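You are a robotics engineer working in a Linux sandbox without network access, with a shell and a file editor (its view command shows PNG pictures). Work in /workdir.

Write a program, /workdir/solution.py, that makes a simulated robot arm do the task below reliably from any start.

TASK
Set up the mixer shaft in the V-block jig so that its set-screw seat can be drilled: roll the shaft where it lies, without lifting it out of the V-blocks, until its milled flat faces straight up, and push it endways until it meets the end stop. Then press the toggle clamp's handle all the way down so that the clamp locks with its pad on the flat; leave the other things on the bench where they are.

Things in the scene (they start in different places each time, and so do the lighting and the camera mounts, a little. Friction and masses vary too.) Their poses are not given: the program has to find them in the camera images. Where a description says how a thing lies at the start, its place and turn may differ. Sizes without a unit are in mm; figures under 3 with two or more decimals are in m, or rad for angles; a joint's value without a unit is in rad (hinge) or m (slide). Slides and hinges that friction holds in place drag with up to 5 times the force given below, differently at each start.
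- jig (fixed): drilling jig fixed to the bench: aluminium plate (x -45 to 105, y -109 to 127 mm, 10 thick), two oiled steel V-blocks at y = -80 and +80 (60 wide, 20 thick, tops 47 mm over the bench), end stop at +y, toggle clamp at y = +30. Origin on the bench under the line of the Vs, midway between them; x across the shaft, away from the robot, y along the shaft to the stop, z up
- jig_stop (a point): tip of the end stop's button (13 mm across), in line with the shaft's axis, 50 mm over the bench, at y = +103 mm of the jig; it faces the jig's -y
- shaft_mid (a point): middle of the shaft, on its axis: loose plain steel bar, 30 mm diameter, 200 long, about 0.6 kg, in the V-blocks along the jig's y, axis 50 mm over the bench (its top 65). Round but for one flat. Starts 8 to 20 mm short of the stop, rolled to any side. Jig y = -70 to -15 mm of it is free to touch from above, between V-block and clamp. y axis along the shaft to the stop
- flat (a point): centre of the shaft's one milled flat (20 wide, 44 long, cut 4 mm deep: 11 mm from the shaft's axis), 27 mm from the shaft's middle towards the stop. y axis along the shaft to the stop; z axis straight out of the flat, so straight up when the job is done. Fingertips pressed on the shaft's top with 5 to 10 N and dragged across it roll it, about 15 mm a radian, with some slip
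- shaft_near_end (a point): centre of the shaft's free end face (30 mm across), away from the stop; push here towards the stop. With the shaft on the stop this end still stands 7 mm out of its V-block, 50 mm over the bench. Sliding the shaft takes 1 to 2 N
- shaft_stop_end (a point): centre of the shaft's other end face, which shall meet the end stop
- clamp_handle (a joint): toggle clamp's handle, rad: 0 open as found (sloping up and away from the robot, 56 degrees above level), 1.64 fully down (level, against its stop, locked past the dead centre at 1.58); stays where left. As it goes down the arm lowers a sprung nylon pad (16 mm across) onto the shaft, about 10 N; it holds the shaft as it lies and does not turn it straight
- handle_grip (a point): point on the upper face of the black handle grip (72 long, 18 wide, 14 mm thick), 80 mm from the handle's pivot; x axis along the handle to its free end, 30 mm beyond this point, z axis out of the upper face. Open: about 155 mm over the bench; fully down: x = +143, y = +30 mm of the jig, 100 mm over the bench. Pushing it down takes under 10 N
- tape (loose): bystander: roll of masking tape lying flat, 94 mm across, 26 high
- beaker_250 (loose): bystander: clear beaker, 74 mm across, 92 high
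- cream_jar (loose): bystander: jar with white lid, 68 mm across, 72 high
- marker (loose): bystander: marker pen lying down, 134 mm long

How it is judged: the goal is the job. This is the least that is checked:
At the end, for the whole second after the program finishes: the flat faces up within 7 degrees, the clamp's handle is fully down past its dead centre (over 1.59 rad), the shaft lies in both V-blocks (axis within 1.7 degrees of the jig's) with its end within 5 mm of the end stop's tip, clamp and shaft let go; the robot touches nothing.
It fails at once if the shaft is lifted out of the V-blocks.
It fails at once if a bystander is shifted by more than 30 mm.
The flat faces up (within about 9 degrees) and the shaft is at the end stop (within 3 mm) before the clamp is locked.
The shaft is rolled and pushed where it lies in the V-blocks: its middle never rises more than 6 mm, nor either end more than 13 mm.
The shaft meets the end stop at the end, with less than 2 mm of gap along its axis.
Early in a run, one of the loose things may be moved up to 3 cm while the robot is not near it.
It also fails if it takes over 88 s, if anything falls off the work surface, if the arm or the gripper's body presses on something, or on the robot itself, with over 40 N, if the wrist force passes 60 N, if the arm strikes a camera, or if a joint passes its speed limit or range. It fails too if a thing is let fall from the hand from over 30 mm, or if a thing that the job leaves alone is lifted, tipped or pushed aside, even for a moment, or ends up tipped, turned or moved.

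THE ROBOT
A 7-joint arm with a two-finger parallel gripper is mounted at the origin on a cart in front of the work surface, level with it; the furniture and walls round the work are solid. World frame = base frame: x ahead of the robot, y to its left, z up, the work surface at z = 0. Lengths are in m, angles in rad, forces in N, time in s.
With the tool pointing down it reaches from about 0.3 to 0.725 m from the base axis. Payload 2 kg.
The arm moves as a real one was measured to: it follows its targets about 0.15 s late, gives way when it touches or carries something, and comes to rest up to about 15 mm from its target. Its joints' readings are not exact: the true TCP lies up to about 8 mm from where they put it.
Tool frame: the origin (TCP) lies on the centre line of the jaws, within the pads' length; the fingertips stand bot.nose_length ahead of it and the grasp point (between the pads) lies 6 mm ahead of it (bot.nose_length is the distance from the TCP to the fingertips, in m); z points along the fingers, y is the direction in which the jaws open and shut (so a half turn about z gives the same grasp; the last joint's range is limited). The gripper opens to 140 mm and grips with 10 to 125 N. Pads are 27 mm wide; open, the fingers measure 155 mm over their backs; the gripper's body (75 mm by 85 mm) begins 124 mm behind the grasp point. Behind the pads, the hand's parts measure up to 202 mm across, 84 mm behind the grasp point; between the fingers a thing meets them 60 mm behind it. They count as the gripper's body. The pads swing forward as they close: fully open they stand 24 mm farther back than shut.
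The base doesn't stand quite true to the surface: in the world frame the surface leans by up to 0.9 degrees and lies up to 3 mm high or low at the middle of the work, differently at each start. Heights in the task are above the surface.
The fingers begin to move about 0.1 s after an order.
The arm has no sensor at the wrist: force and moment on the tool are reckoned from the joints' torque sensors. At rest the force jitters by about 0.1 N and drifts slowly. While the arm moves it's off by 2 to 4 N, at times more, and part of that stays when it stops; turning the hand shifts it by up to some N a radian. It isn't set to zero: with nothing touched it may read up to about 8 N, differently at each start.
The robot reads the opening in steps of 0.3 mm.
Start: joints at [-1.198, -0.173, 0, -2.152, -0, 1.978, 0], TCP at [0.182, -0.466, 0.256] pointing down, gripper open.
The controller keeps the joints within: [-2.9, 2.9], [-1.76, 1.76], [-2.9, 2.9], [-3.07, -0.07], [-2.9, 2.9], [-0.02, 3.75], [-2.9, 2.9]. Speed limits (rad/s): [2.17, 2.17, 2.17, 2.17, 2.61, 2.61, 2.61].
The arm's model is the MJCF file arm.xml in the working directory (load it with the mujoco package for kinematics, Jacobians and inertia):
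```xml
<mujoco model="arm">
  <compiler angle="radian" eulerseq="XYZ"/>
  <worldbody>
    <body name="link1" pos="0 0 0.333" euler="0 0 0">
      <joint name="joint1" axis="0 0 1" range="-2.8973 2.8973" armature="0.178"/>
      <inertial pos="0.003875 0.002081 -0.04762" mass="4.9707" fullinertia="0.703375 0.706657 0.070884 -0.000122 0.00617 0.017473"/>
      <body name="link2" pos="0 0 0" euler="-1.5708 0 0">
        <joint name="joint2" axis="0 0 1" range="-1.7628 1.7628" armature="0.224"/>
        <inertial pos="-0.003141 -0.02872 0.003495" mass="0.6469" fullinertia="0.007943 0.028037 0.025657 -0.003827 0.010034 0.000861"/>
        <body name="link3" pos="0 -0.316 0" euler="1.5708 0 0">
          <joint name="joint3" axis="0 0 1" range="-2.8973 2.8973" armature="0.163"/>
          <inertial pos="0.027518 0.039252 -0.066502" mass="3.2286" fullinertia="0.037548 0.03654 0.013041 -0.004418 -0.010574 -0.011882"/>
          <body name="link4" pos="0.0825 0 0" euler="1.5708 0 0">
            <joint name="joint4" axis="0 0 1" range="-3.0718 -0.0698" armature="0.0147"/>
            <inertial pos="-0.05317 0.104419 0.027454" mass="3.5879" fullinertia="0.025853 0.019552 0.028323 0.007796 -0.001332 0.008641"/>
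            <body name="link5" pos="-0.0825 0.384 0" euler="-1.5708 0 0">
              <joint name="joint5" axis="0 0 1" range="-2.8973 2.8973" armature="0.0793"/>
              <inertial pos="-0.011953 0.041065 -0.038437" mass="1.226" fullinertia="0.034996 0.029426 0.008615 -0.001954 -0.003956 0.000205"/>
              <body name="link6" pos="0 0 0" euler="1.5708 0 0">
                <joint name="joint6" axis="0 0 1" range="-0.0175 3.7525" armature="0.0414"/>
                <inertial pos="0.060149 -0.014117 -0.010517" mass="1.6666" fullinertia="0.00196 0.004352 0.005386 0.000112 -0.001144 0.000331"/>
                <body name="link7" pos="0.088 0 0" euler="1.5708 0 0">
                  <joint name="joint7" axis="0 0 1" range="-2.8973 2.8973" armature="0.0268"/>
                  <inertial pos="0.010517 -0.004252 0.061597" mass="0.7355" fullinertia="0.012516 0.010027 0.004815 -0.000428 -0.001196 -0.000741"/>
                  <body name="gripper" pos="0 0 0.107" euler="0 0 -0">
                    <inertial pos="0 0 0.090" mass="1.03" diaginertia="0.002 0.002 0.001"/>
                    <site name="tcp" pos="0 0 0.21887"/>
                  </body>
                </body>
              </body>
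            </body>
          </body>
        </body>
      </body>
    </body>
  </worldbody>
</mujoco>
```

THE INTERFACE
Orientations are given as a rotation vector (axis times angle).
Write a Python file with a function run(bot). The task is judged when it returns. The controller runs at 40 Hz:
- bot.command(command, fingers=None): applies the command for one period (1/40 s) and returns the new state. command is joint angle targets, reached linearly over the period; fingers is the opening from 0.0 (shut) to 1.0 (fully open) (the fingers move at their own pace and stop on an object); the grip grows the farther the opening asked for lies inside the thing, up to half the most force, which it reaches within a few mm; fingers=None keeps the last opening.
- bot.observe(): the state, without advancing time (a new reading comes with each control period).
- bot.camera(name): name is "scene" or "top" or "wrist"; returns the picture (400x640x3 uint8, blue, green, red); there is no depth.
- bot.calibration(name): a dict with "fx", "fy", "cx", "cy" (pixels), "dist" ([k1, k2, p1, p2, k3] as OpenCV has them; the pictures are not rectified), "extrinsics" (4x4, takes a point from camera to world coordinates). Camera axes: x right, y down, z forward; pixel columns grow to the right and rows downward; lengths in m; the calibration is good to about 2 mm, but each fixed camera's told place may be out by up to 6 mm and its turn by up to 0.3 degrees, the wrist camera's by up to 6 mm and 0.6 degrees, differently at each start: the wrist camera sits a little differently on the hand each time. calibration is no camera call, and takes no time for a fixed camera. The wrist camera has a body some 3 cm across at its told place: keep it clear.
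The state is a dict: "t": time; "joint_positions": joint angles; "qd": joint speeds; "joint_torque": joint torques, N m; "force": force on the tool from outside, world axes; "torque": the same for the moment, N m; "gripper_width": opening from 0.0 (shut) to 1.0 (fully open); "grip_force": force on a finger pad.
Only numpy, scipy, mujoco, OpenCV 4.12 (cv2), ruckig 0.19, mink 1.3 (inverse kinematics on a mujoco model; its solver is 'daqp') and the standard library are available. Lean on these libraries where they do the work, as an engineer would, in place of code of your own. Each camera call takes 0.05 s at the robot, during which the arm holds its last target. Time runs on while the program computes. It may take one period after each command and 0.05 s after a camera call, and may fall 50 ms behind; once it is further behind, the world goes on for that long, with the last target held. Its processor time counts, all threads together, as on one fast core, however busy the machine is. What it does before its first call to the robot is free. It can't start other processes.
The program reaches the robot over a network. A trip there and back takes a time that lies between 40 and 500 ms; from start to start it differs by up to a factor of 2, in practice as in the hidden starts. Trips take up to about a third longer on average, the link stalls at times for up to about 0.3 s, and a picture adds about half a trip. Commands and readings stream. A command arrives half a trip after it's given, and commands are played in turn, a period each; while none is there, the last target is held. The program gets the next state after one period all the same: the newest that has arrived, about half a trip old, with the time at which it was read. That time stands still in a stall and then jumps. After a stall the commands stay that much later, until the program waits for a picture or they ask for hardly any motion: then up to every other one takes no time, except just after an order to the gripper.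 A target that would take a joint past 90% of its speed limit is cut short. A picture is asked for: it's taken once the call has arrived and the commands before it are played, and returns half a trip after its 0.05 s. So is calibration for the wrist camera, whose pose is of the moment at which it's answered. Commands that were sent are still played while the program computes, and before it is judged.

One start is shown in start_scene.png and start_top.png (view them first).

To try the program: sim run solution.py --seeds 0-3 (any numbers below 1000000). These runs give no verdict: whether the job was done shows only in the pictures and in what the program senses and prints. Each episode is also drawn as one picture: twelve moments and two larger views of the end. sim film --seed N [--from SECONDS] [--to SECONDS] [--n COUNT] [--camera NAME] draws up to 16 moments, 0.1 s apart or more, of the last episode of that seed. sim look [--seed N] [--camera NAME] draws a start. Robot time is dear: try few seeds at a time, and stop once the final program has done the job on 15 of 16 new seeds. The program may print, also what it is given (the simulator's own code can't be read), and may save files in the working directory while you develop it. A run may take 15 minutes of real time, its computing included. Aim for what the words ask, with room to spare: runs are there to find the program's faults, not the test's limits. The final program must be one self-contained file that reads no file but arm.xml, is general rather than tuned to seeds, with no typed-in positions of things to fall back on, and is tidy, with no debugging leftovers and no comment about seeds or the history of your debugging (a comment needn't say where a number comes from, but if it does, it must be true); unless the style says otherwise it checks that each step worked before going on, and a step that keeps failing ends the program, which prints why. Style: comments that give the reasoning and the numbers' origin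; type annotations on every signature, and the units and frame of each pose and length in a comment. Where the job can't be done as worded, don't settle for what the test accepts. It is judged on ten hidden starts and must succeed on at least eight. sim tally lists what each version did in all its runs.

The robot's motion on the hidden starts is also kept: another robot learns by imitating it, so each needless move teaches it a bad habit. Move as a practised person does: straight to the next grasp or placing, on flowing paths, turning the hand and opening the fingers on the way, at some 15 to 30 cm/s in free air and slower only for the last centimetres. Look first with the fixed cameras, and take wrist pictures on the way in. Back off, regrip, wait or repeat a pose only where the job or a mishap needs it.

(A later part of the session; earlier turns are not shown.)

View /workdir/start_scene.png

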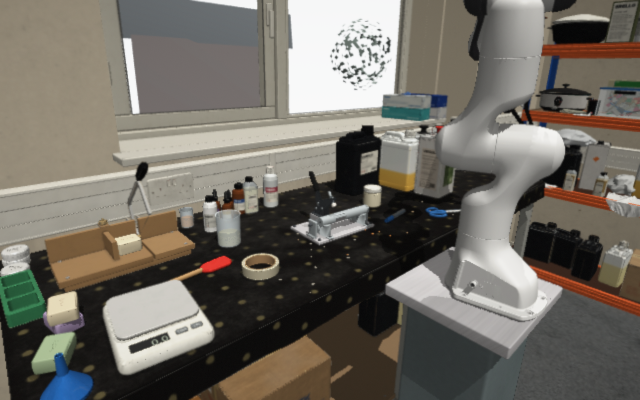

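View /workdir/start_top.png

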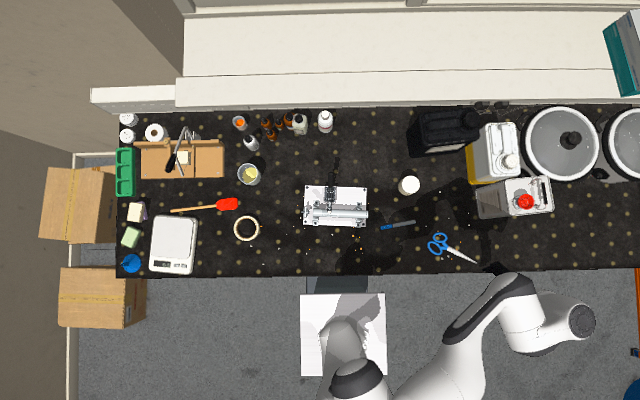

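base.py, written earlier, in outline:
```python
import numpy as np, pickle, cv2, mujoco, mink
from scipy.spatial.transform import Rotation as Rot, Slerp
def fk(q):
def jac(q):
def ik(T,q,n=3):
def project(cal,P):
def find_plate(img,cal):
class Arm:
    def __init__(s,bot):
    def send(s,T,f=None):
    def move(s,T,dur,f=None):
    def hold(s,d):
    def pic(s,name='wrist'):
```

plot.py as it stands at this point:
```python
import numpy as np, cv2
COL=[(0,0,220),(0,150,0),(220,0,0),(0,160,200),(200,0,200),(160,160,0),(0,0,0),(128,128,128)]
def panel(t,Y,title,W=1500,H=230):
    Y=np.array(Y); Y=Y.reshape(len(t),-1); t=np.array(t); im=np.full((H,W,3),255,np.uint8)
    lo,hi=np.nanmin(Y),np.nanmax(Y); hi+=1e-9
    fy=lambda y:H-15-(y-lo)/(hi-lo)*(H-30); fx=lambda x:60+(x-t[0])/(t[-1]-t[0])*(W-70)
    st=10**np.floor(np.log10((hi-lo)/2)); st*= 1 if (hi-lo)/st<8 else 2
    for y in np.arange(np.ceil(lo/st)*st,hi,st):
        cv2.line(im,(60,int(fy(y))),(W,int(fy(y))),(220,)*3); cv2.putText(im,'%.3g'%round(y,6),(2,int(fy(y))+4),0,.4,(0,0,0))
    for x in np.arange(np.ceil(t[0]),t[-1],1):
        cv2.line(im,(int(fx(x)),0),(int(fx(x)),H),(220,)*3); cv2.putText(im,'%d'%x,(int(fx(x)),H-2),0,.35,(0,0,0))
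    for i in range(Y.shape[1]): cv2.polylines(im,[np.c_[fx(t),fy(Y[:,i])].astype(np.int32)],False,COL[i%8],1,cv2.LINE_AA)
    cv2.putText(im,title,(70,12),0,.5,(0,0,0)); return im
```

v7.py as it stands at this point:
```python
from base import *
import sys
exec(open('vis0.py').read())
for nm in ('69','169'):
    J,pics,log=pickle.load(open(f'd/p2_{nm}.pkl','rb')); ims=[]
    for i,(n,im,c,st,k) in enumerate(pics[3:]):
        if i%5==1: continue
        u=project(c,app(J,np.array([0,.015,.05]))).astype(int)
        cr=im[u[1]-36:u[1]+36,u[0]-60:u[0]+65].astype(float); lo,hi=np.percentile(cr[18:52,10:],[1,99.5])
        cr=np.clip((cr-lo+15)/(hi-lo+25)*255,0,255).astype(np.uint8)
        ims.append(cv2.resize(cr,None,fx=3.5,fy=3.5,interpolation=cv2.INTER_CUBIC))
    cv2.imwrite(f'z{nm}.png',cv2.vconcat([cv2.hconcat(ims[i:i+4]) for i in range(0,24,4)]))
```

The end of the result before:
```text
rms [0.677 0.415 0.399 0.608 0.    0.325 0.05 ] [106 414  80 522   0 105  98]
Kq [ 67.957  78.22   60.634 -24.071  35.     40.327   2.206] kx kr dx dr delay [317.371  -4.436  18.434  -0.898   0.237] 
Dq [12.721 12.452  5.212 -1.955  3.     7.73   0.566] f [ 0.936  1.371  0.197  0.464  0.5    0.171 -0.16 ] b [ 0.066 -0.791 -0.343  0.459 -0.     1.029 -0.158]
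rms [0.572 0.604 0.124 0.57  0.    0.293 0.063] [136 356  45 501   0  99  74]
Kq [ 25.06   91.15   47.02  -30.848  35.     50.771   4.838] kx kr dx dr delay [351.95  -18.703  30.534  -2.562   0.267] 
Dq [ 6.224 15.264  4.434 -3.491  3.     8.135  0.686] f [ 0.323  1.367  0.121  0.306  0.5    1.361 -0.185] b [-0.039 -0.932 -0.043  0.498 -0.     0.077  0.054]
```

```bash
cd /workdir; cat > id2.py <<'E'
from base import *; from plot import panel
import sys
np.set_printoptions(precision=3,suppress=True,linewidth=150)
J,pics,log=pickle.load(open(f'd/p2_169.pkl','rb')); log=log[:480]
t=np.array([s['t'] for q,s in log]); qc=np.array([q for q,s in log]); q=np.array([s['joint_positions'] for q,s in log]); qd=np.array([s['qd'] for q,s in log])
F=np.array([s['force'] for q,s in log]); Js=np.array([jac(x) for x in q])
z=np.array([fk(x)[2,3]-.025-J[2,3] for x in q]); free=z>.0695
Fc=np.zeros_like(F); last=F[0]
for i in range(len(F)):
    if free[i]: last=F[max(i-1,0)]
    else: Fc[i]=F[i]-last
e=np.stack([np.interp(t-.25,t,qc[:,j]) for j in range(7)],1)-q
R=[]
for kx,kr in ((750,15),(400,15)):
    Kq=np.array([40,30,50,25,35,25,10]); Dq=np.array([4,6,5,5,3,2,1]); Kx=np.r_[[kx]*3,[kr]*3]; Dx=np.r_[[37]*3,[2]*3]
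    w=np.einsum('nij,nj->ni',Js,e)*Kx-np.einsum('nij,nj->ni',Js,qd)*Dx; w[:,:3]+=Fc
    R.append((Kq*e-Dq*qd+np.einsum('nij,ni->nj',Js,w)).clip(-4,4))
cv2.imwrite('z.png',cv2.vconcat([panel(t,np.c_[R[0][:,j],R[1][:,j],(qd[:,j]*30).clip(-2,2)],f'j{j+1}',H=200) for j in (0,1,2,3,5,6)]))
E
python id2.py
```

View /workdir/z.png

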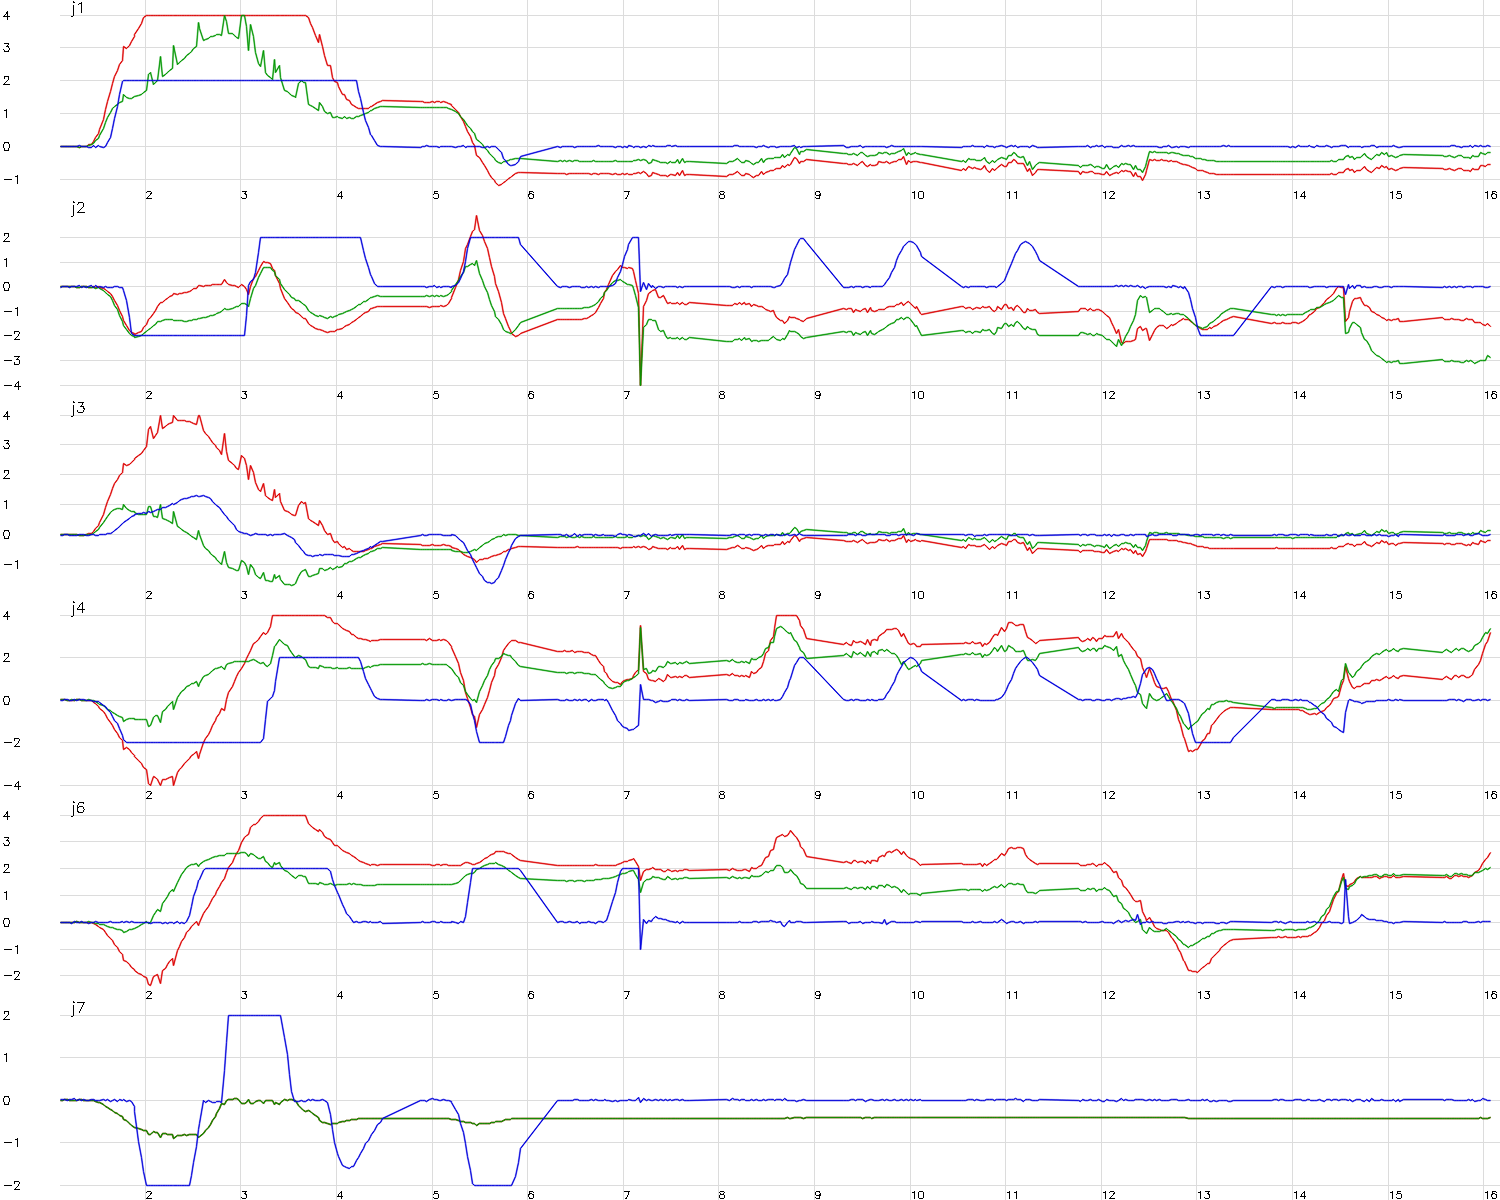

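```bash
cd /workdir; cat > v10.py <<'E'
from base import *
exec(open('vis0.py').read())
W=np.arange(-.018,.01801,.00025); Y=np.arange(-.03,.098,.0005)
def strip(im,c,J):
    cam=(np.linalg.inv(J)@c['extrinsics'])[:3,3]-[0,0,.05]; d=np.hypot(cam[0],cam[2]); phi=np.arctan2(cam[0],cam[2])
    b=np.arcsin(W/d); a=phi-b; h=np.sqrt(np.clip(.015**2-W**2,0,None))
    x=W*np.cos(a)+h*np.sin(a); z=-W*np.sin(a)+h*np.cos(a)
    P=np.stack(np.broadcast_arrays(x[:,None],Y[None],z[:,None]+.05),-1)
    uv=project(c,app(J,P)).astype(np.float32); return cv2.remap(im.astype(np.float32),uv[...,0],uv[...,1],cv2.INTER_LINEAR),phi
if __name__=='__main__':
  ims=[]
  for nm in ('69','169'):
    J,pics,log=pickle.load(open(f'd/p2_{nm}.pkl','rb'))
    for i,(n,im,c,st,k) in enumerate(pics[3:]):
        if i%5==1 or i>22: continue
        J1,p,ni,_=fit_plate(im,c,J); s,phi=strip(im,c,J1)
        s=s.astype(np.uint8); s[[12,132],::4]=(0,0,255); s[::4,[76,164]]=(0,0,255); ims.append(s)
  ims=ims[:36]
  cv2.imwrite('z.png',cv2.resize(cv2.vconcat([cv2.hconcat(ims[i:i+6]) for i in range(0,36,6)]),None,fx=1.25,fy=1.25))
E
python v10.py
```

View /workdir/z.png

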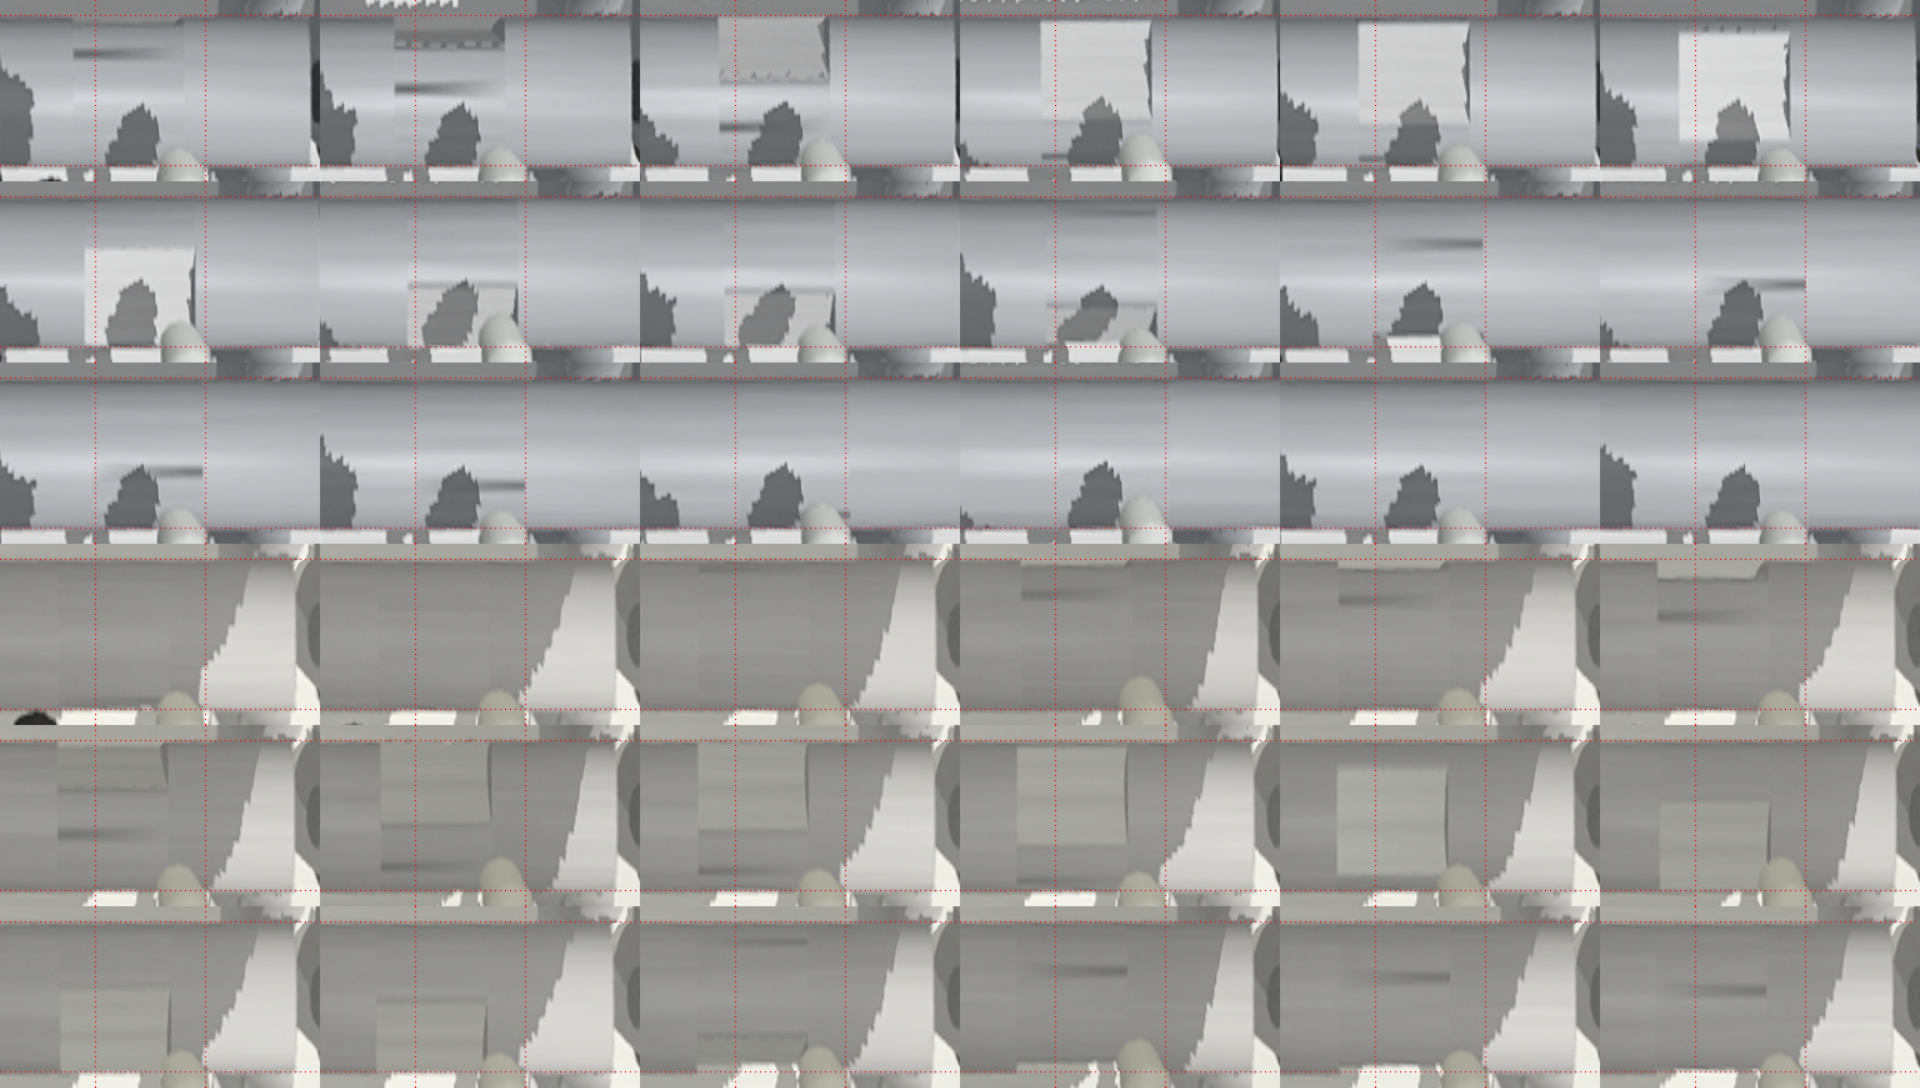

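```bash
cd /workdir; cat > part1.py <<'E'
"""Push the mixer shaft to its stop, roll its flat up and lock the toggle clamp.

The fingers stay shut and serve as one blunt tool.  The top camera finds the jig;
the wrist camera, which sees jig and fingertips together, refines that and measures
the flat.  The shaft is pushed before it is rolled, because a push on its end can
turn it, while the rolling strokes can be slanted so that they keep it on the stop.

Lengths are in m, angles in rad, forces in N, times in s.  Frames:
  world  the robot's base, as the joint readings have it
  jig    x across the shaft, away from the robot, y to the stop, z up from the bench
  tool   z along the fingers, y across the jaws, origin at the TCP
A pose is a 4x4 matrix.  "Tip" is the middle of the shut fingertips' end face.
"Roll" is the angle of the flat's normal from the jig's +z towards its +x.
"""
from dataclasses import dataclass
from typing import Any, Callable, Optional, Sequence

import cv2
import mink
import mujoco
import numpy as np
import ruckig
from scipy.interpolate import BSpline
from scipy.ndimage import gaussian_filter1d, map_coordinates, maximum_filter1d
from scipy.optimize import least_squares
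from scipy.spatial.transform import Rotation, Slerp

Array = np.ndarray
PERIOD = 1 / 40

# The jig and the shaft as the task describes them (m, jig frame).
PLATE_X = (-0.045, 0.105)
PLATE_Y = (-0.109, 0.127)
PLATE_TOP = 0.010
AXIS_Z = 0.050
RADIUS = 0.015
SHAFT_TOP = AXIS_Z + RADIUS
FREE_END_Y = -0.097           # with the shaft on the stop, as is FLAT_Y
FLAT_Y = 0.008                # where the flat begins
FLAT_LENGTH = 0.044
FLAT_HALF_ARC = np.arccos(0.011 / RADIUS)   # rad, from its normal to either long edge
LARGEST_GAP = 0.020           # from shaft to stop at the start
CLAMP_Y = 0.030
HANDLE_SLOPE = np.radians(56)
HANDLE_DOWN_Z = 0.100         # its upper face when locked

# Half sizes of the shut fingertips' end face (m, tool frame): the pads are 27 mm
# wide, and the two together measure 15 mm across in the wrist pictures.
TIP_HALF_X = 0.0135
TIP_HALF_Y = 0.0075


class StepFailed(Exception):
    """A step did not work and trying again has not helped."""


# ---------------------------------------------------------------- geometry

def pose(rotation: Array, position: Sequence[float]) -> Array:
    """4x4 pose from a 3x3 rotation and a position (m)."""
    matrix = np.eye(4)
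    matrix[:3, :3], matrix[:3, 3] = rotation, position
    return matrix


def turn(x: float = 0.0, y: float = 0.0, z: float = 0.0) -> Array:
    """3x3 rotation from a rotation vector (rad)."""
    return Rotation.from_rotvec([x, y, z]).as_matrix()


def transform(frame: Array, points: Array) -> Array:
    """Points (..., 3; m) given in `frame`, in the frame that holds its pose."""
    return points @ frame[:3, :3].T + frame[:3, 3]


def wrap(angle: Array | float) -> Array | float:
    """The same angle (rad) between -pi and pi."""
    return (angle + np.pi) % (2 * np.pi) - np.pi


# ------------------------------------------------------------------ vision

@dataclass
class Picture:
    """An image (blue, green, red) with the calibration of the camera that took it."""
    image: Array
    lens: dict[str, Any]

    def pixels(self, frame: Array, points: Array) -> Array:
        """Column and row of points (..., 3; m) given in `frame` (a pose in the camera).

        Only the radial terms of the distortion are used; these lenses have no others.
        """
        local = transform(frame, points)
        flat = local[..., :2] / local[..., 2:]
        r2 = (flat ** 2).sum(-1, keepdims=True)
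        k1, k2, _, _, k3 = self.lens["dist"]
        flat = flat * (1 + r2 * (k1 + r2 * (k2 + r2 * k3)))
        return flat * [self.lens["fx"], self.lens["fy"]] + [self.lens["cx"], self.lens["cy"]]

    def colours(self, frame: Array, points: Array) -> Array:
        """The colours seen at a grid of points (rows, columns, 3; m) given in `frame`."""
        where = self.pixels(frame, points).astype(np.float32)
        return cv2.remap(self.image.astype(np.float32), where, None, cv2.INTER_LINEAR)


def find_plate(picture: Picture) -> Array:
    """Rough pose of the jig (m, world) from a fixed camera that looks down on it.

    The plate is the one bright rectangle of its size on the dark bench, so a template
    with a bright rim and a dark surround is matched on the plane of the plate's top.
    """
    cell, rim = 0.003, 0.015
    x, y = np.meshgrid(np.arange(0.2, 0.9, cell), np.arange(-0.5, 0.5, cell))   # all in reach
    grid = np.stack([x, y, np.full_like(x, PLATE_TOP)], -1)
    grey = picture.colours(np.linalg.inv(picture.lens["extrinsics"]), grid).min(-1)
    _, bright = cv2.threshold(grey.astype(np.uint8), 0, 1, cv2.THRESH_OTSU)
    u, v = np.meshgrid(*[np.arange(-56, 57) * cell] * 2)
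    best, jig = 0.0, np.eye(4)
    for yaw in np.radians(np.arange(-60, 61, 3)):   # the jig's x points away from the robot
        outside = np.maximum(abs(u * np.cos(yaw) + v * np.sin(yaw)) - np.ptp(PLATE_X) / 2,
                             abs(v * np.cos(yaw) - u * np.sin(yaw)) - np.ptp(PLATE_Y) / 2)
        inner, outer = (-rim < outside) & (outside < 0), (0 < outside) & (outside < rim)
        template = inner / inner.sum() - outer / outer.sum()
        match = cv2.filter2D(bright.astype(np.float32), -1, template.astype(np.float32),
                             borderType=cv2.BORDER_CONSTANT)
        _, score, _, (column, row) = cv2.minMaxLoc(match)
        if score > best:
            middle = turn(z=yaw) @ [np.mean(PLATE_X), np.mean(PLATE_Y), PLATE_TOP]
            best, jig = score, pose(turn(z=yaw), grid[row, column] - middle)
    if best < 0.55:   # 1 is a perfect match
        raise StepFailed("the top camera shows no jig plate")
    return jig


def plate_outline() -> tuple[Array, Array]:
    """Points on the plate's outline (m, jig frame) and their outward normals."""
    points, normals = [], []
    for y in np.arange(PLATE_Y[0] + 0.005, PLATE_Y[1] - 0.004, 0.005):
        # The cameras also see the near side face: its middle stands for its two edges.
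        points += [(PLATE_X[0], y, PLATE_TOP / 2), (PLATE_X[1], y, PLATE_TOP)]
        normals += [(-1, 0, 0), (1, 0, 0)]
    for x in np.arange(PLATE_X[0] + 0.005, PLATE_X[1] - 0.004, 0.004):
        if abs(x) > 0.028:   # nearer the axis, the shaft and the stop hide the outline
            points += [(x, PLATE_Y[0], PLATE_TOP), (x, PLATE_Y[1], PLATE_TOP)]
            normals += [(0, -1, 0), (0, 1, 0)]
    return np.array(points), np.array(normals, float)


def fit_plate(picture: Picture, guess: Array, reaches: Sequence[int], tilt: float) -> Array:
    """Pose of the jig (m, camera frame) that puts the plate's outline on its edges.

    Starting at `guess`, each pass seeks the bright-to-dark edge within its reach (pixels).
    `tilt` is how far the guess may be tilted (rad).  A robust loss drops the edges that
    belong to fingers and shadows.
    """
    grey = cv2.GaussianBlur(picture.image.min(2).astype(np.float32), (0, 0), 0.7)
    points, normals = plate_outline()

    def moved(change: Array) -> Array:
        return guess @ pose(turn(*change[3:]), change[:3])

    change = np.zeros(6)
    for reach in reaches:
        at = picture.pixels(moved(change), points)
        out = picture.pixels(moved(change), points + 0.001 * normals) - at
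        out /= np.linalg.norm(out, axis=1, keepdims=True)
        steps = np.arange(-reach - 2, reach + 2.1, 0.5)
        lines = at[:, None] + steps[:, None] * out[:, None]
        profile = map_coordinates(grey, [lines[..., 1], lines[..., 0]], order=1, mode="nearest")
        # Ratios, over 3 pixels, find the edge in shadow too; the slope's centroid places it.
        fall = np.log((profile[:, :-6] + 20) / (profile[:, 6:] + 20))
        window = fall.argmax(1)[:, None] + np.arange(7)
        slope = np.clip(-np.diff(np.take_along_axis(profile, window, 1)), 1e-6, None)
        offset = (slope * (steps[window[:, 1:]] - 0.25)).sum(1) / slope.sum(1)
        edges, found = at + offset[:, None] * out, fall.max(1) > 0.35

        def misfit(trial: Array) -> Array:
            across = ((picture.pixels(moved(trial), points) - edges) * out).sum(1)
            return np.r_[across[found], trial[3:5] / tilt, trial[2] / 0.01]

        fit = least_squares(misfit, change, loss="cauchy", f_scale=max(0.5, reach / 8),
                            x_scale=[0.001] * 3 + [0.01] * 3, ftol=1e-4)
        change = fit.x
    if (abs(fit.fun) < 1.2).sum() < len(points) / 3:
        raise StepFailed("the plate's outline does not fit the picture")
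    return moved(change)


def find_tip_shift(picture: Picture, tool: Array, nose: float) -> Array:
    """How far the fingertips stand from where the calibration puts them (m, tool frame).

    `tool` is the tool's pose in the camera and `nose` the tip's z in the tool (m).  The
    black fingertips must have the bright jig behind them: the corner-to-corner edge on the
    camera's side and the two flanks are then the strongest steps near their told place.
    """
    cell = 0.00025
    xs, ys = np.arange(-0.026, 0.004, cell), np.arange(-0.02, 0.02, cell)
    grid = np.stack(np.broadcast_arrays(xs[:, None], ys, nose), -1)
    grey = np.log(picture.colours(tool, grid).mean(-1) + 10).astype(np.float32)
    width, depth, rim = round(2 * TIP_HALF_Y / cell), 12, 4
    template = np.ones((depth + rim, width + 2 * rim), np.float32)
    template[rim:, rim:-rim] = 0
    match = cv2.matchTemplate(grey, template, cv2.TM_CCOEFF_NORMED)
    _, score, _, (column, row) = cv2.minMaxLoc(match)
    if score < 0.6:
        raise StepFailed("the fingertips are not seen in the wrist picture")
    return np.array([xs[row + rim] + TIP_HALF_X, ys[column + rim] + TIP_HALF_Y, 0]) - [cell / 2, cell / 2, 0]


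@dataclass
class Flat:
    """The flat as seen in one picture."""
    roll: float   # rad
    gap: float    # m, from the shaft's end to the stop


class ShaftView:
    """The shaft in a wrist picture, redrawn so that its flat is an upright rectangle.

    A row holds the sight lines that pass the shaft's axis at one signed distance, so the
    outline lies at +-RADIUS; a column holds one y of the jig.  Values are logarithms, which
    makes steps the same in light and in shadow: brightness, then two hue differences.
    """
    ROW, COLUMN = 0.000125, 0.0005                    # m
    ACROSS = np.arange(-0.0185, 0.0185, ROW)          # m
    ALONG = np.arange(-0.026, 0.070, COLUMN)          # m, jig y
    # The flat differs from the round steel by 5 % or more, the steel's grain by about 1 %.
    STEP = 0.022

    def __init__(self, picture: Picture, jig: Array) -> None:
        """`jig` is the jig's pose in the camera (m)."""
        eye = np.linalg.inv(jig)[:3, 3] - [0, 0, AXIS_Z]
        self.distance = np.hypot(eye[0], eye[2])      # m, from the axis to the camera
        self.bearing = np.arctan2(eye[0], eye[2])     # rad, the roll that faces the camera
        # The plate's pose places the shaft to about 0.5 mm, its own outline far better.
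        rise = abs(np.gradient(self.redraw(picture, jig, 0.0)[..., 0], axis=0))
        edge = gaussian_filter1d(np.minimum(rise, 0.04).mean(1), 1.5)
        shifts = np.arange(-0.002, 0.002, self.ROW / 4)
        outline = sum(np.interp(shifts + side * RADIUS, self.ACROSS, edge) for side in (-1, 1))
        self.shift = shifts[outline.argmax()]
        self.strip = self.redraw(picture, jig, self.shift)

    def redraw(self, picture: Picture, jig: Array, shift: float) -> Array:
        """The strip, for a shaft that lies `shift` (m) across the sight line from its place."""
        slant = self.bearing - np.arcsin(self.ACROSS / self.distance)
        depth = np.sqrt(np.clip(RADIUS ** 2 - self.ACROSS ** 2, 0, None))
        x = (self.ACROSS + shift) * np.cos(slant) + depth * np.sin(slant)
        z = AXIS_Z - (self.ACROSS + shift) * np.sin(slant) + depth * np.cos(slant)
        grid = np.stack(np.broadcast_arrays(x[:, None], self.ALONG, z[:, None]), -1)
        blue, green, red = np.moveaxis(np.log(picture.colours(jig, grid) + 10), -1, 0)
        return np.stack([(blue + green + red) / 3, 1.5 * (red - blue), 2 * green - red - blue], -1)

    def row_of(self, angle: Array) -> Array:
        """ACROSS (m) of the line on the round surface at `angle` (rad) from the bearing."""
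        side, depth = RADIUS * np.sin(angle), self.distance - RADIUS * np.cos(angle)
        return self.distance * side / np.hypot(side, depth)

    def evidence(self, step: Array) -> Array:
        """How much a step (log units) speaks for an edge; bounded, lest shadows outvote."""
        return np.clip(np.log(step / self.STEP + 1e-6), -0.7, 1.2)

    def long_edges(self, start: float) -> Array:
        """Step across each row that runs the length of a flat beginning at jig y = `start` (m).

        Medians along the rows ignore the crooked edges of shadows, and what is also on
        the round steel before and after the flat is taken off.
        """
        steps = gaussian_filter1d(self.strip, 3, axis=0, order=1) * 9   # 9: a sharp step reads true
        beyond = abs(self.ALONG - start - FLAT_LENGTH / 2) - FLAT_LENGTH / 2
        on_flat = np.median(steps[:, beyond < -0.002], axis=1)
        on_round = np.median(steps[:, (beyond > 0.002) & (beyond < 0.014)], axis=1)
        return np.linalg.norm(on_flat - on_round, axis=-1)

    def find_flat(self, expected: Optional[float] = None) -> Optional[Flat]:
        """The flat, or None if it is on the far side.  `expected` is a roll (rad) known to 25 degrees."""
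        rolls = np.radians(np.arange(-180, 180, 0.25))
        limb = np.arccos(RADIUS / self.distance)
        angles = wrap(rolls - self.bearing) + np.array([[-FLAT_HALF_ARC], [FLAT_HALF_ARC]])
        # The cut takes away an arc of the round surface.  The visible part of that arc shows
        # the flat or, edge on, the plate behind; either way it steps at both ends of the cut.
        low, high = self.row_of(np.clip(angles, -limb, limb))
        smooth = gaussian_filter1d(self.strip, 3, axis=0)
        ends = np.linalg.norm(gaussian_filter1d(smooth, 1.5, axis=1, order=1), axis=-1) * 4.2
        near = np.cumsum(self.evidence(ends), axis=0) * self.ROW
        # The cut's far wall shows as a dark sliver up to 2 mm wide, hence the maximum.
        far = np.cumsum(self.evidence(maximum_filter1d(ends, 3, axis=1) / 1.3), axis=0) * self.ROW
        span = round(FLAT_LENGTH / self.COLUMN)
        starts = np.flatnonzero((self.ALONG > FLAT_Y - LARGEST_GAP - 0.003) & (self.ALONG < FLAT_Y + 0.003))
        totals = near[:, starts] + 0.5 * far[:, starts + span]
        first, last = np.searchsorted(self.ACROSS, [low, high])
        scores = totals[last] - totals[first]
        if expected is not None:
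            scores[abs(wrap(rolls - expected)) > np.radians(25)] = -1
        index, column = np.unravel_index(scores.argmax(), scores.shape)
        start = self.ALONG[starts[column]]

        # The long edges give the roll closely, each the more so the more it faces the camera.
        edges = self.long_edges(start)
        seen = np.interp(self.row_of(angles), self.ACROSS, edges)
        facing = abs(angles) < limb - np.radians(10)
        score = scores[:, column] + 0.008 * (self.evidence(seen) * facing).sum(0)
        index = score.argmax()
        self.score = score[index]
        if score[index] < 0.006:   # what one faint long edge and 2 mm of notch add up to
            return None
        close = abs(wrap(rolls - rolls[index])) < np.radians(6)
        peaks = np.where(close, seen, 0)
        weights = facing[:, index] * np.cos(angles[:, index]) ** 2 * np.minimum(peaks.max(1), 0.08) ** 2 + 1e-12
        each = wrap(rolls[peaks.argmax(1)] - rolls[index])
        self.each = np.degrees(each + rolls[index]), peaks.max(1)
        rows = slice(first[index], last[index] + 1)
        nearby = starts[column] + np.arange(-2, 3)
        weight = np.median(ends[rows][:, nearby], axis=0) ** 4
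        return Flat(rolls[index] + np.average(each, weights=weights),
                    FLAT_Y - np.average(self.ALONG[nearby], weights=weight))
E
cat > t1.py <<'E'
import part1 as S, pickle, time
from base import *
np.set_printoptions(precision=3,suppress=True,linewidth=150)
for nm in ('p2_69','p2_169','p1_64'):
    J,pics,log=pickle.load(open(f'd/{nm}.pkl','rb'))
    top=S.Picture(pics[0][1],pics[0][2]); t=time.process_time(); j=S.find_plate(top); E=pics[0][2]['extrinsics']; j2=E@S.fit_plate(top,np.linalg.inv(E)@j,(3,2),.002); print(j[:3,3],j2[:3,3],time.process_time()-t)
    for i,(n,im,c,st,k) in enumerate(pics[2:]):
        if n!='wrist' or k==0: continue
        t=time.process_time(); P=S.Picture(im,c); Ei=np.linalg.inv(c['extrinsics']); T=fk(st['joint_positions'])
        jc=S.fit_plate(P,Ei@j2,(28,8,3),.02); v=S.ShaftView(P,jc); f=v.find_flat(); t=time.process_time()-t
        sh=S.find_tip_shift(P,Ei@T,.025); tip=S.transform(np.linalg.inv(jc)@Ei@T,sh+[0,0,.025])
        print(i,'t%.2f'%t,sh[:2]*1e3,'tip',tip*1e3,'d%.2f sc%.1f'%(v.shift*1e3,v.score*1e3), f and ('roll %.1f gap %.1f'%(np.degrees(f.roll),f.gap*1e3),*v.each))
E
python t1.py
```

```text
[0.544 0.071 0.   ] [0.544 0.069 0.005] 0.16966665200000008
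0 t0.04 [ 3.375 -2.375] tip [ -0.642 -47.798 114.157] d0.25 sc15.5 ('roll -85.2 gap 8.9', array([-78.25, -85.25]), array([0.164, 0.153]))
1 t0.04 [ 3.375 -2.375] tip [ -8.74  -47.251  74.057] d0.50 sc15.1 ('roll -85.0 gap 9.1', array([-81.25, -85.  ]), array([0.259, 0.175]))
2 t0.03 [ 3.375 -2.375] tip [ -9.518 -47.628  65.477] d0.38 sc28.5 ('roll 3.7 gap 24.0', array([2.75, 8.75]), array([0.164, 0.095]))
3 t0.03 [ 3.375 -2.375] tip [ -2.949 -47.369  65.316] d0.38 sc25.9 ('roll -56.5 gap 8.5', array([-56.5, -56.5]), array([0.152, 0.213]))
4 t0.03 [ 3.375 -2.375] tip [  4.792 -46.525  65.384] d0.38 sc37.9 ('roll -30.0 gap 7.6', array([-32.75, -27.  ]), array([0.108, 0.053]))
5 t0.04 [ 3.625 -2.375] tip [ 12.98  -45.609  65.321] d0.63 sc51.4 ('roll -38.9 gap 6.7', array([-44.5, -38. ]), array([0.354, 0.11 ]))
6 t0.04 [ 3.375 -2.375] tip [ -0.038 -45.363  70.572] d0.38 sc53.7 ('roll -35.9 gap 6.9', array([-38.5 , -35.25]), array([0.329, 0.099]))
7 t0.03 [ 3.375 -2.375] tip [ -6.174 -47.5    65.389] d0.38 sc53.8 ('roll -36.2 gap 6.8', array([-38.25, -35.5 ]), array([0.317, 0.108]))
8 t0.04 [ 3.375 -2.375] tip [ -2.921 -47.156  65.384] d0.50 sc57.4 ('roll -24.0 gap 6.5', array([-25.5, -23. ]), array([0.236, 0.132]))
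9 t0.04 [ 3.375 -2.375] tip [  5.017 -46.103  65.281] d0.25 sc50.9 ('roll 9.8 gap 5.4', array([ 9.5, 11.5]), array([0.125, 0.11 ]))
10 t0.04 [ 3.625 -2.375] tip [ 13.152 -45.171  65.149] d0.25 sc31.9 ('roll 35.2 gap 4.4', array([35.25, 29.5 ]), array([0.152, 0.19 ]))
11 t0.04 [ 3.375 -2.375] tip [  0.718 -45.918  70.331] d0.38 sc30.2 ('roll 36.3 gap 4.4', array([36.25, 37.5 ]), array([0.134, 0.272]))
12 t0.04 [ 3.375 -2.375] tip [ -5.502 -47.963  65.455] d0.25 sc29.5 ('roll 36.7 gap 4.3', array([36.75, 36.25]), array([0.125, 0.236]))
13 t0.04 [ 3.375 -2.375] tip [ -2.624 -47.517  65.245] d0.38 sc24.5 ('roll 46.2 gap 3.9', array([46.25, 46.25]), array([0.095, 0.204]))
14 t0.04 [ 3.375 -2.375] tip [  5.309 -45.99   65.224] d0.38 sc17.5 ('roll 10.8 gap 2.3', array([10.25, 15.25]), array([0.139, 0.129]))
15 t0.04 [ 3.625 -2.375] tip [ 13.724 -44.965  65.182] d0.25 sc11.1 ('roll 97.2 gap -3.4', array([97.25, 85.75]), array([0.296, 0.036]))
16 t0.04 [ 3.375 -2.375] tip [  1.768 -45.995  69.964] d0.38 sc10.8 ('roll 95.5 gap -3.3', array([95.5 , 83.75]), array([0.32 , 0.018]))
17 t0.04 [ 3.375 -2.375] tip [ -4.939 -47.864  65.461] d0.38 sc12.8 ('roll 34.0 gap 24.0', array([34.  , 37.25]), array([0.192, 0.058]))
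18 t0.04 [ 3.375 -2.375] tip [ -2.273 -47.198  65.329] d0.38 sc16.0 ('roll 44.0 gap 23.9', array([44., 37.]), array([0.196, 0.069]))
19 t0.04 [ 3.375 -2.375] tip [  5.483 -46.387  65.283] d0.38 sc11.4 ('roll 94.0 gap 23.6', array([94. , 85.5]), array([0.139, 0.024]))
20 t0.04 [ 3.625 -2.375] tip [ 14.092 -46.278  65.298] d0.25 sc10.5 ('roll 98.2 gap -3.5', array([98.25, 95.25]), array([0.335, 0.025]))
21 t0.04 [ 3.375 -2.375] tip [  1.453 -46.036  70.112] d0.38 sc6.5 ('roll 100.0 gap 22.2', array([100.  ,  96.75]), array([0.05 , 0.034]))
22 t0.04 [ 3.375 -2.375] tip [ -4.729 -47.98   65.364] d0.38 sc9.5 ('roll 104.2 gap 23.9', array([104.25,  96.5 ]), array([0.121, 0.03 ]))
23 t0.04 [ 3.375 -2.375] tip [ -2.511 -47.749  65.453] d0.38 sc10.4 ('roll 95.0 gap -3.5', array([95.  , 86.25]), array([0.317, 0.036]))
24 t0.04 [ 3.375 -2.375] tip [  5.637 -47.709  65.297] d0.38 sc12.7 ('roll -95.0 gap -0.5', array([-99.25, -95.  ]), array([0.129, 0.177]))
25 t0.04 [ 3.625 -2.375] tip [ 14.422 -47.83   65.07 ] d0.25 sc20.0 ('roll -62.0 gap -0.2', array([-58., -62.]), array([0.147, 0.202]))
26 t0.04 [ 3.375 -2.375] tip [  1.63  -45.864  70.351] d0.50 sc22.3 ('roll -60.7 gap -0.4', array([-60.5 , -60.75]), array([0.124, 0.209]))
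27 t0.04 [ 3.375 -2.375] tip [ -4.631 -48.028  65.362] d0.50 sc21.9 ('roll -61.0 gap -0.3', array([-61.5, -61. ]), array([0.146, 0.227]))
28 t0.04 [ 3.375 -2.375] tip [ -2.28  -47.918  65.337] d0.50 sc33.8 ('roll -52.7 gap -0.4', array([-56.75, -52.5 ]), array([0.13 , 0.187]))
29 t0.04 [ 3.375 -2.375] tip [  5.692 -47.865  65.234] d0.38 sc40.4 ('roll -34.5 gap -0.3', array([-37.5 , -32.75]), array([0.146, 0.059]))
30 t0.04 [ 3.375 -2.375] tip [ 14.104 -47.822  65.191] d0.25 sc55.0 ('roll -28.5 gap -0.3', array([-30.5 , -27.75]), array([0.298, 0.131]))
[0.398 0.171 0.   ] [0.4   0.169 0.002] 0.17299459399999995
0 t0.04 [2.125 3.125] tip [ -8.321 -39.519 117.299] d0.38 sc11.2 ('roll 95.0 gap 1.7', array([95.  , 83.25]), array([0.152, 0.011]))
1 t0.04 [2.375 3.125] tip [-10.035 -49.251  73.975] d0.25 sc11.3 ('roll 96.7 gap 22.7', array([96.75, 86.75]), array([0.366, 0.016]))
2 t0.04 [2.375 3.125] tip [-10.278 -49.357  66.559] d0.50 sc13.8 ('roll 79.8 gap 17.8', array([79.75, 84.25]), array([0.098, 0.018]))
3 t0.04 [2.125 3.125] tip [ -4.687 -49.462  66.271] d0.38 sc10.2 ('roll 99.2 gap 8.2', array([99.25, 95.5 ]), array([0.288, 0.016]))
4 t0.04 [2.125 3.125] tip [  2.507 -49.325  66.55 ] d0.38 sc4.0 None
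5 t0.04 [2.375 3.125] tip [  9.978 -49.359  66.443] d0.38 sc14.9 ('roll -83.7 gap 14.8', array([-79.25, -83.75]), array([0.256, 0.088]))
6 t0.04 [2.125 3.125] tip [ -1.568 -49.249  70.907] d0.38 sc15.6 ('roll -82.0 gap 15.0', array([-85.75, -82.  ]), array([0.299, 0.086]))
7 t0.04 [2.375 3.125] tip [ -7.002 -49.347  66.494] d0.50 sc15.6 ('roll -81.0 gap 15.0', array([-86.75, -81.  ]), array([0.29 , 0.081]))
8 t0.04 [2.125 3.125] tip [ -4.143 -49.575  66.308] d0.38 sc20.5 ('roll -69.2 gap 15.3', array([-68.25, -69.25]), array([0.292, 0.088]))
9 t0.04 [2.375 3.125] tip [  3.48  -49.567  66.189] d0.38 sc37.3 ('roll -40.3 gap 15.2', array([-37.5 , -40.75]), array([0.172, 0.097]))
10 t0.04 [2.375 3.125] tip [ 10.65  -49.479  66.353] d0.25 sc46.1 ('roll -52.6 gap 15.2', array([-53.5, -52.5]), array([0.2  , 0.102]))
11 t0.04 [2.125 3.125] tip [ -0.941 -49.177  70.903] d0.38 sc48.8 ('roll -51.1 gap 15.1', array([-53.25, -51.  ]), array([0.218, 0.096]))
12 t0.04 [2.375 3.125] tip [ -6.231 -49.3    66.488] d0.50 sc48.7 ('roll -50.8 gap 15.3', array([-51.  , -50.75]), array([0.222, 0.094]))
13 t0.04 [2.125 3.125] tip [ -3.609 -49.523  66.341] d0.38 sc53.4 ('roll -39.6 gap 15.6', array([-40.25, -39.5 ]), array([0.133, 0.103]))
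14 t0.04 [2.125 3.125] tip [  3.698 -49.45   66.41 ] d0.38 sc57.4 ('roll -10.9 gap 15.4', array([-10.75, -11.  ]), array([0.094, 0.148]))
15 t0.04 [2.375 3.125] tip [ 11.142 -49.501  66.347] d0.25 sc47.5 ('roll 18.1 gap 15.5', array([18.25, 16.75]), array([0.077, 0.148]))
16 t0.04 [2.375 3.125] tip [ -0.095 -49.301  70.729] d0.38 sc38.4 ('roll 20.0 gap 15.5', array([20., 20.]), array([0.068, 0.173]))
17 t0.04 [2.375 3.125] tip [ -5.54  -49.483  66.321] d0.50 sc38.8 ('roll 20.0 gap 15.8', array([20., 20.]), array([0.07 , 0.154]))
18 t0.04 [2.125 3.125] tip [ -3.248 -49.576  66.283] d0.38 sc32.1 ('roll 30.0 gap 15.8', array([30.  , 19.25]), array([0.076, 0.225]))
19 t0.04 [2.125 3.125] tip [  4.099 -49.361  66.514] d0.38 sc20.4 ('roll 52.3 gap 15.6', array([52.25, 56.25]), array([0.081, 0.155]))
20 t0.04 [2.125 3.125] tip [ 11.344 -49.581  66.33 ] d0.25 sc15.8 ('roll 3.8 gap 15.8', array([4.5, 1. ]), array([0.097, 0.244]))
21 t0.04 [2.125 3.125] tip [  0.238 -49.388  70.653] d0.38 sc14.7 ('roll 5.2 gap 15.8', array([6.  , 0.75]), array([0.093, 0.476]))
22 t0.04 [2.125 3.125] tip [ -5.182 -49.481  66.338] d0.38 sc12.4 ('roll 86.2 gap 16.0', array([86.25, 82.25]), array([0.493, 0.01 ]))
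23 t0.04 [2.125 3.125] tip [ -2.804 -49.439  66.442] d0.38 sc17.3 ('roll 15.0 gap 16.0', array([15.25, 10.5 ]), array([0.097, 0.425]))
24 t0.04 [2.125 3.125] tip [  4.607 -49.392  66.425] d0.38 sc11.7 ('roll 43.7 gap 15.8', array([43.75, 37.5 ]), array([0.098, 0.118]))
25 t0.04 [2.375 3.125] tip [ 12.296 -49.813  66.101] d0.25 sc10.5 ('roll 73.2 gap 16.1', array([73.25, 73.25]), array([0.093, 0.093]))
26 t0.04 [2.125 3.125] tip [  0.775 -49.652  70.239] d0.38 sc10.6 ('roll 74.2 gap 16.1', array([74.25, 67.  ]), array([0.078, 0.078]))
27 t0.04 [2.125 3.125] tip [ -4.614 -49.572  66.352] d0.38 sc12.1 ('roll 74.7 gap 15.9', array([74.75, 67.  ]), array([0.09 , 0.063]))
28 t0.04 [2.125 3.125] tip [ -2.29  -49.449  66.45 ] d0.38 sc11.0 ('roll 84.5 gap 16.3', array([84.5 , 82.25]), array([0.089, 0.015]))
29 t0.04 [2.125 3.125] tip [  5.214 -49.416  66.425] d0.38 sc10.8 ('roll 101.2 gap -0.0', array([101.25,  96.  ]), array([0.198, 0.009]))
30 t0.04 [2.125 3.125] tip [ 12.884 -49.673  66.332] d0.38 sc11.1 ('roll -101.5 gap 16.4', array([-101.5, -101.5]), array([0.089, 0.089]))
[0.568 0.066 0.   ] [0.567 0.065 0.002] 0.16596728800000005
1 t0.04 [ 3.625 -2.625] tip [  0.341 -36.162 218.904] d-1.37 sc20.8 ('roll 6.1 gap 11.1', array([6.  , 6.25]), array([0.107, 0.463]))
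2 t0.04 [ 3.625 -2.625] tip [ -5.903 -44.001 119.552] d0.00 sc19.3 ('roll -1.0 gap 10.9', array([ 0.5 , -5.25]), array([0.107, 0.313]))
3 t0.03 [ 3.625 -2.375] tip [ -6.559 -45.557  88.71 ] d-0.12 sc17.4 ('roll 66.8 gap 11.1', array([66.75, 69.25]), array([0.192, 0.534]))
```

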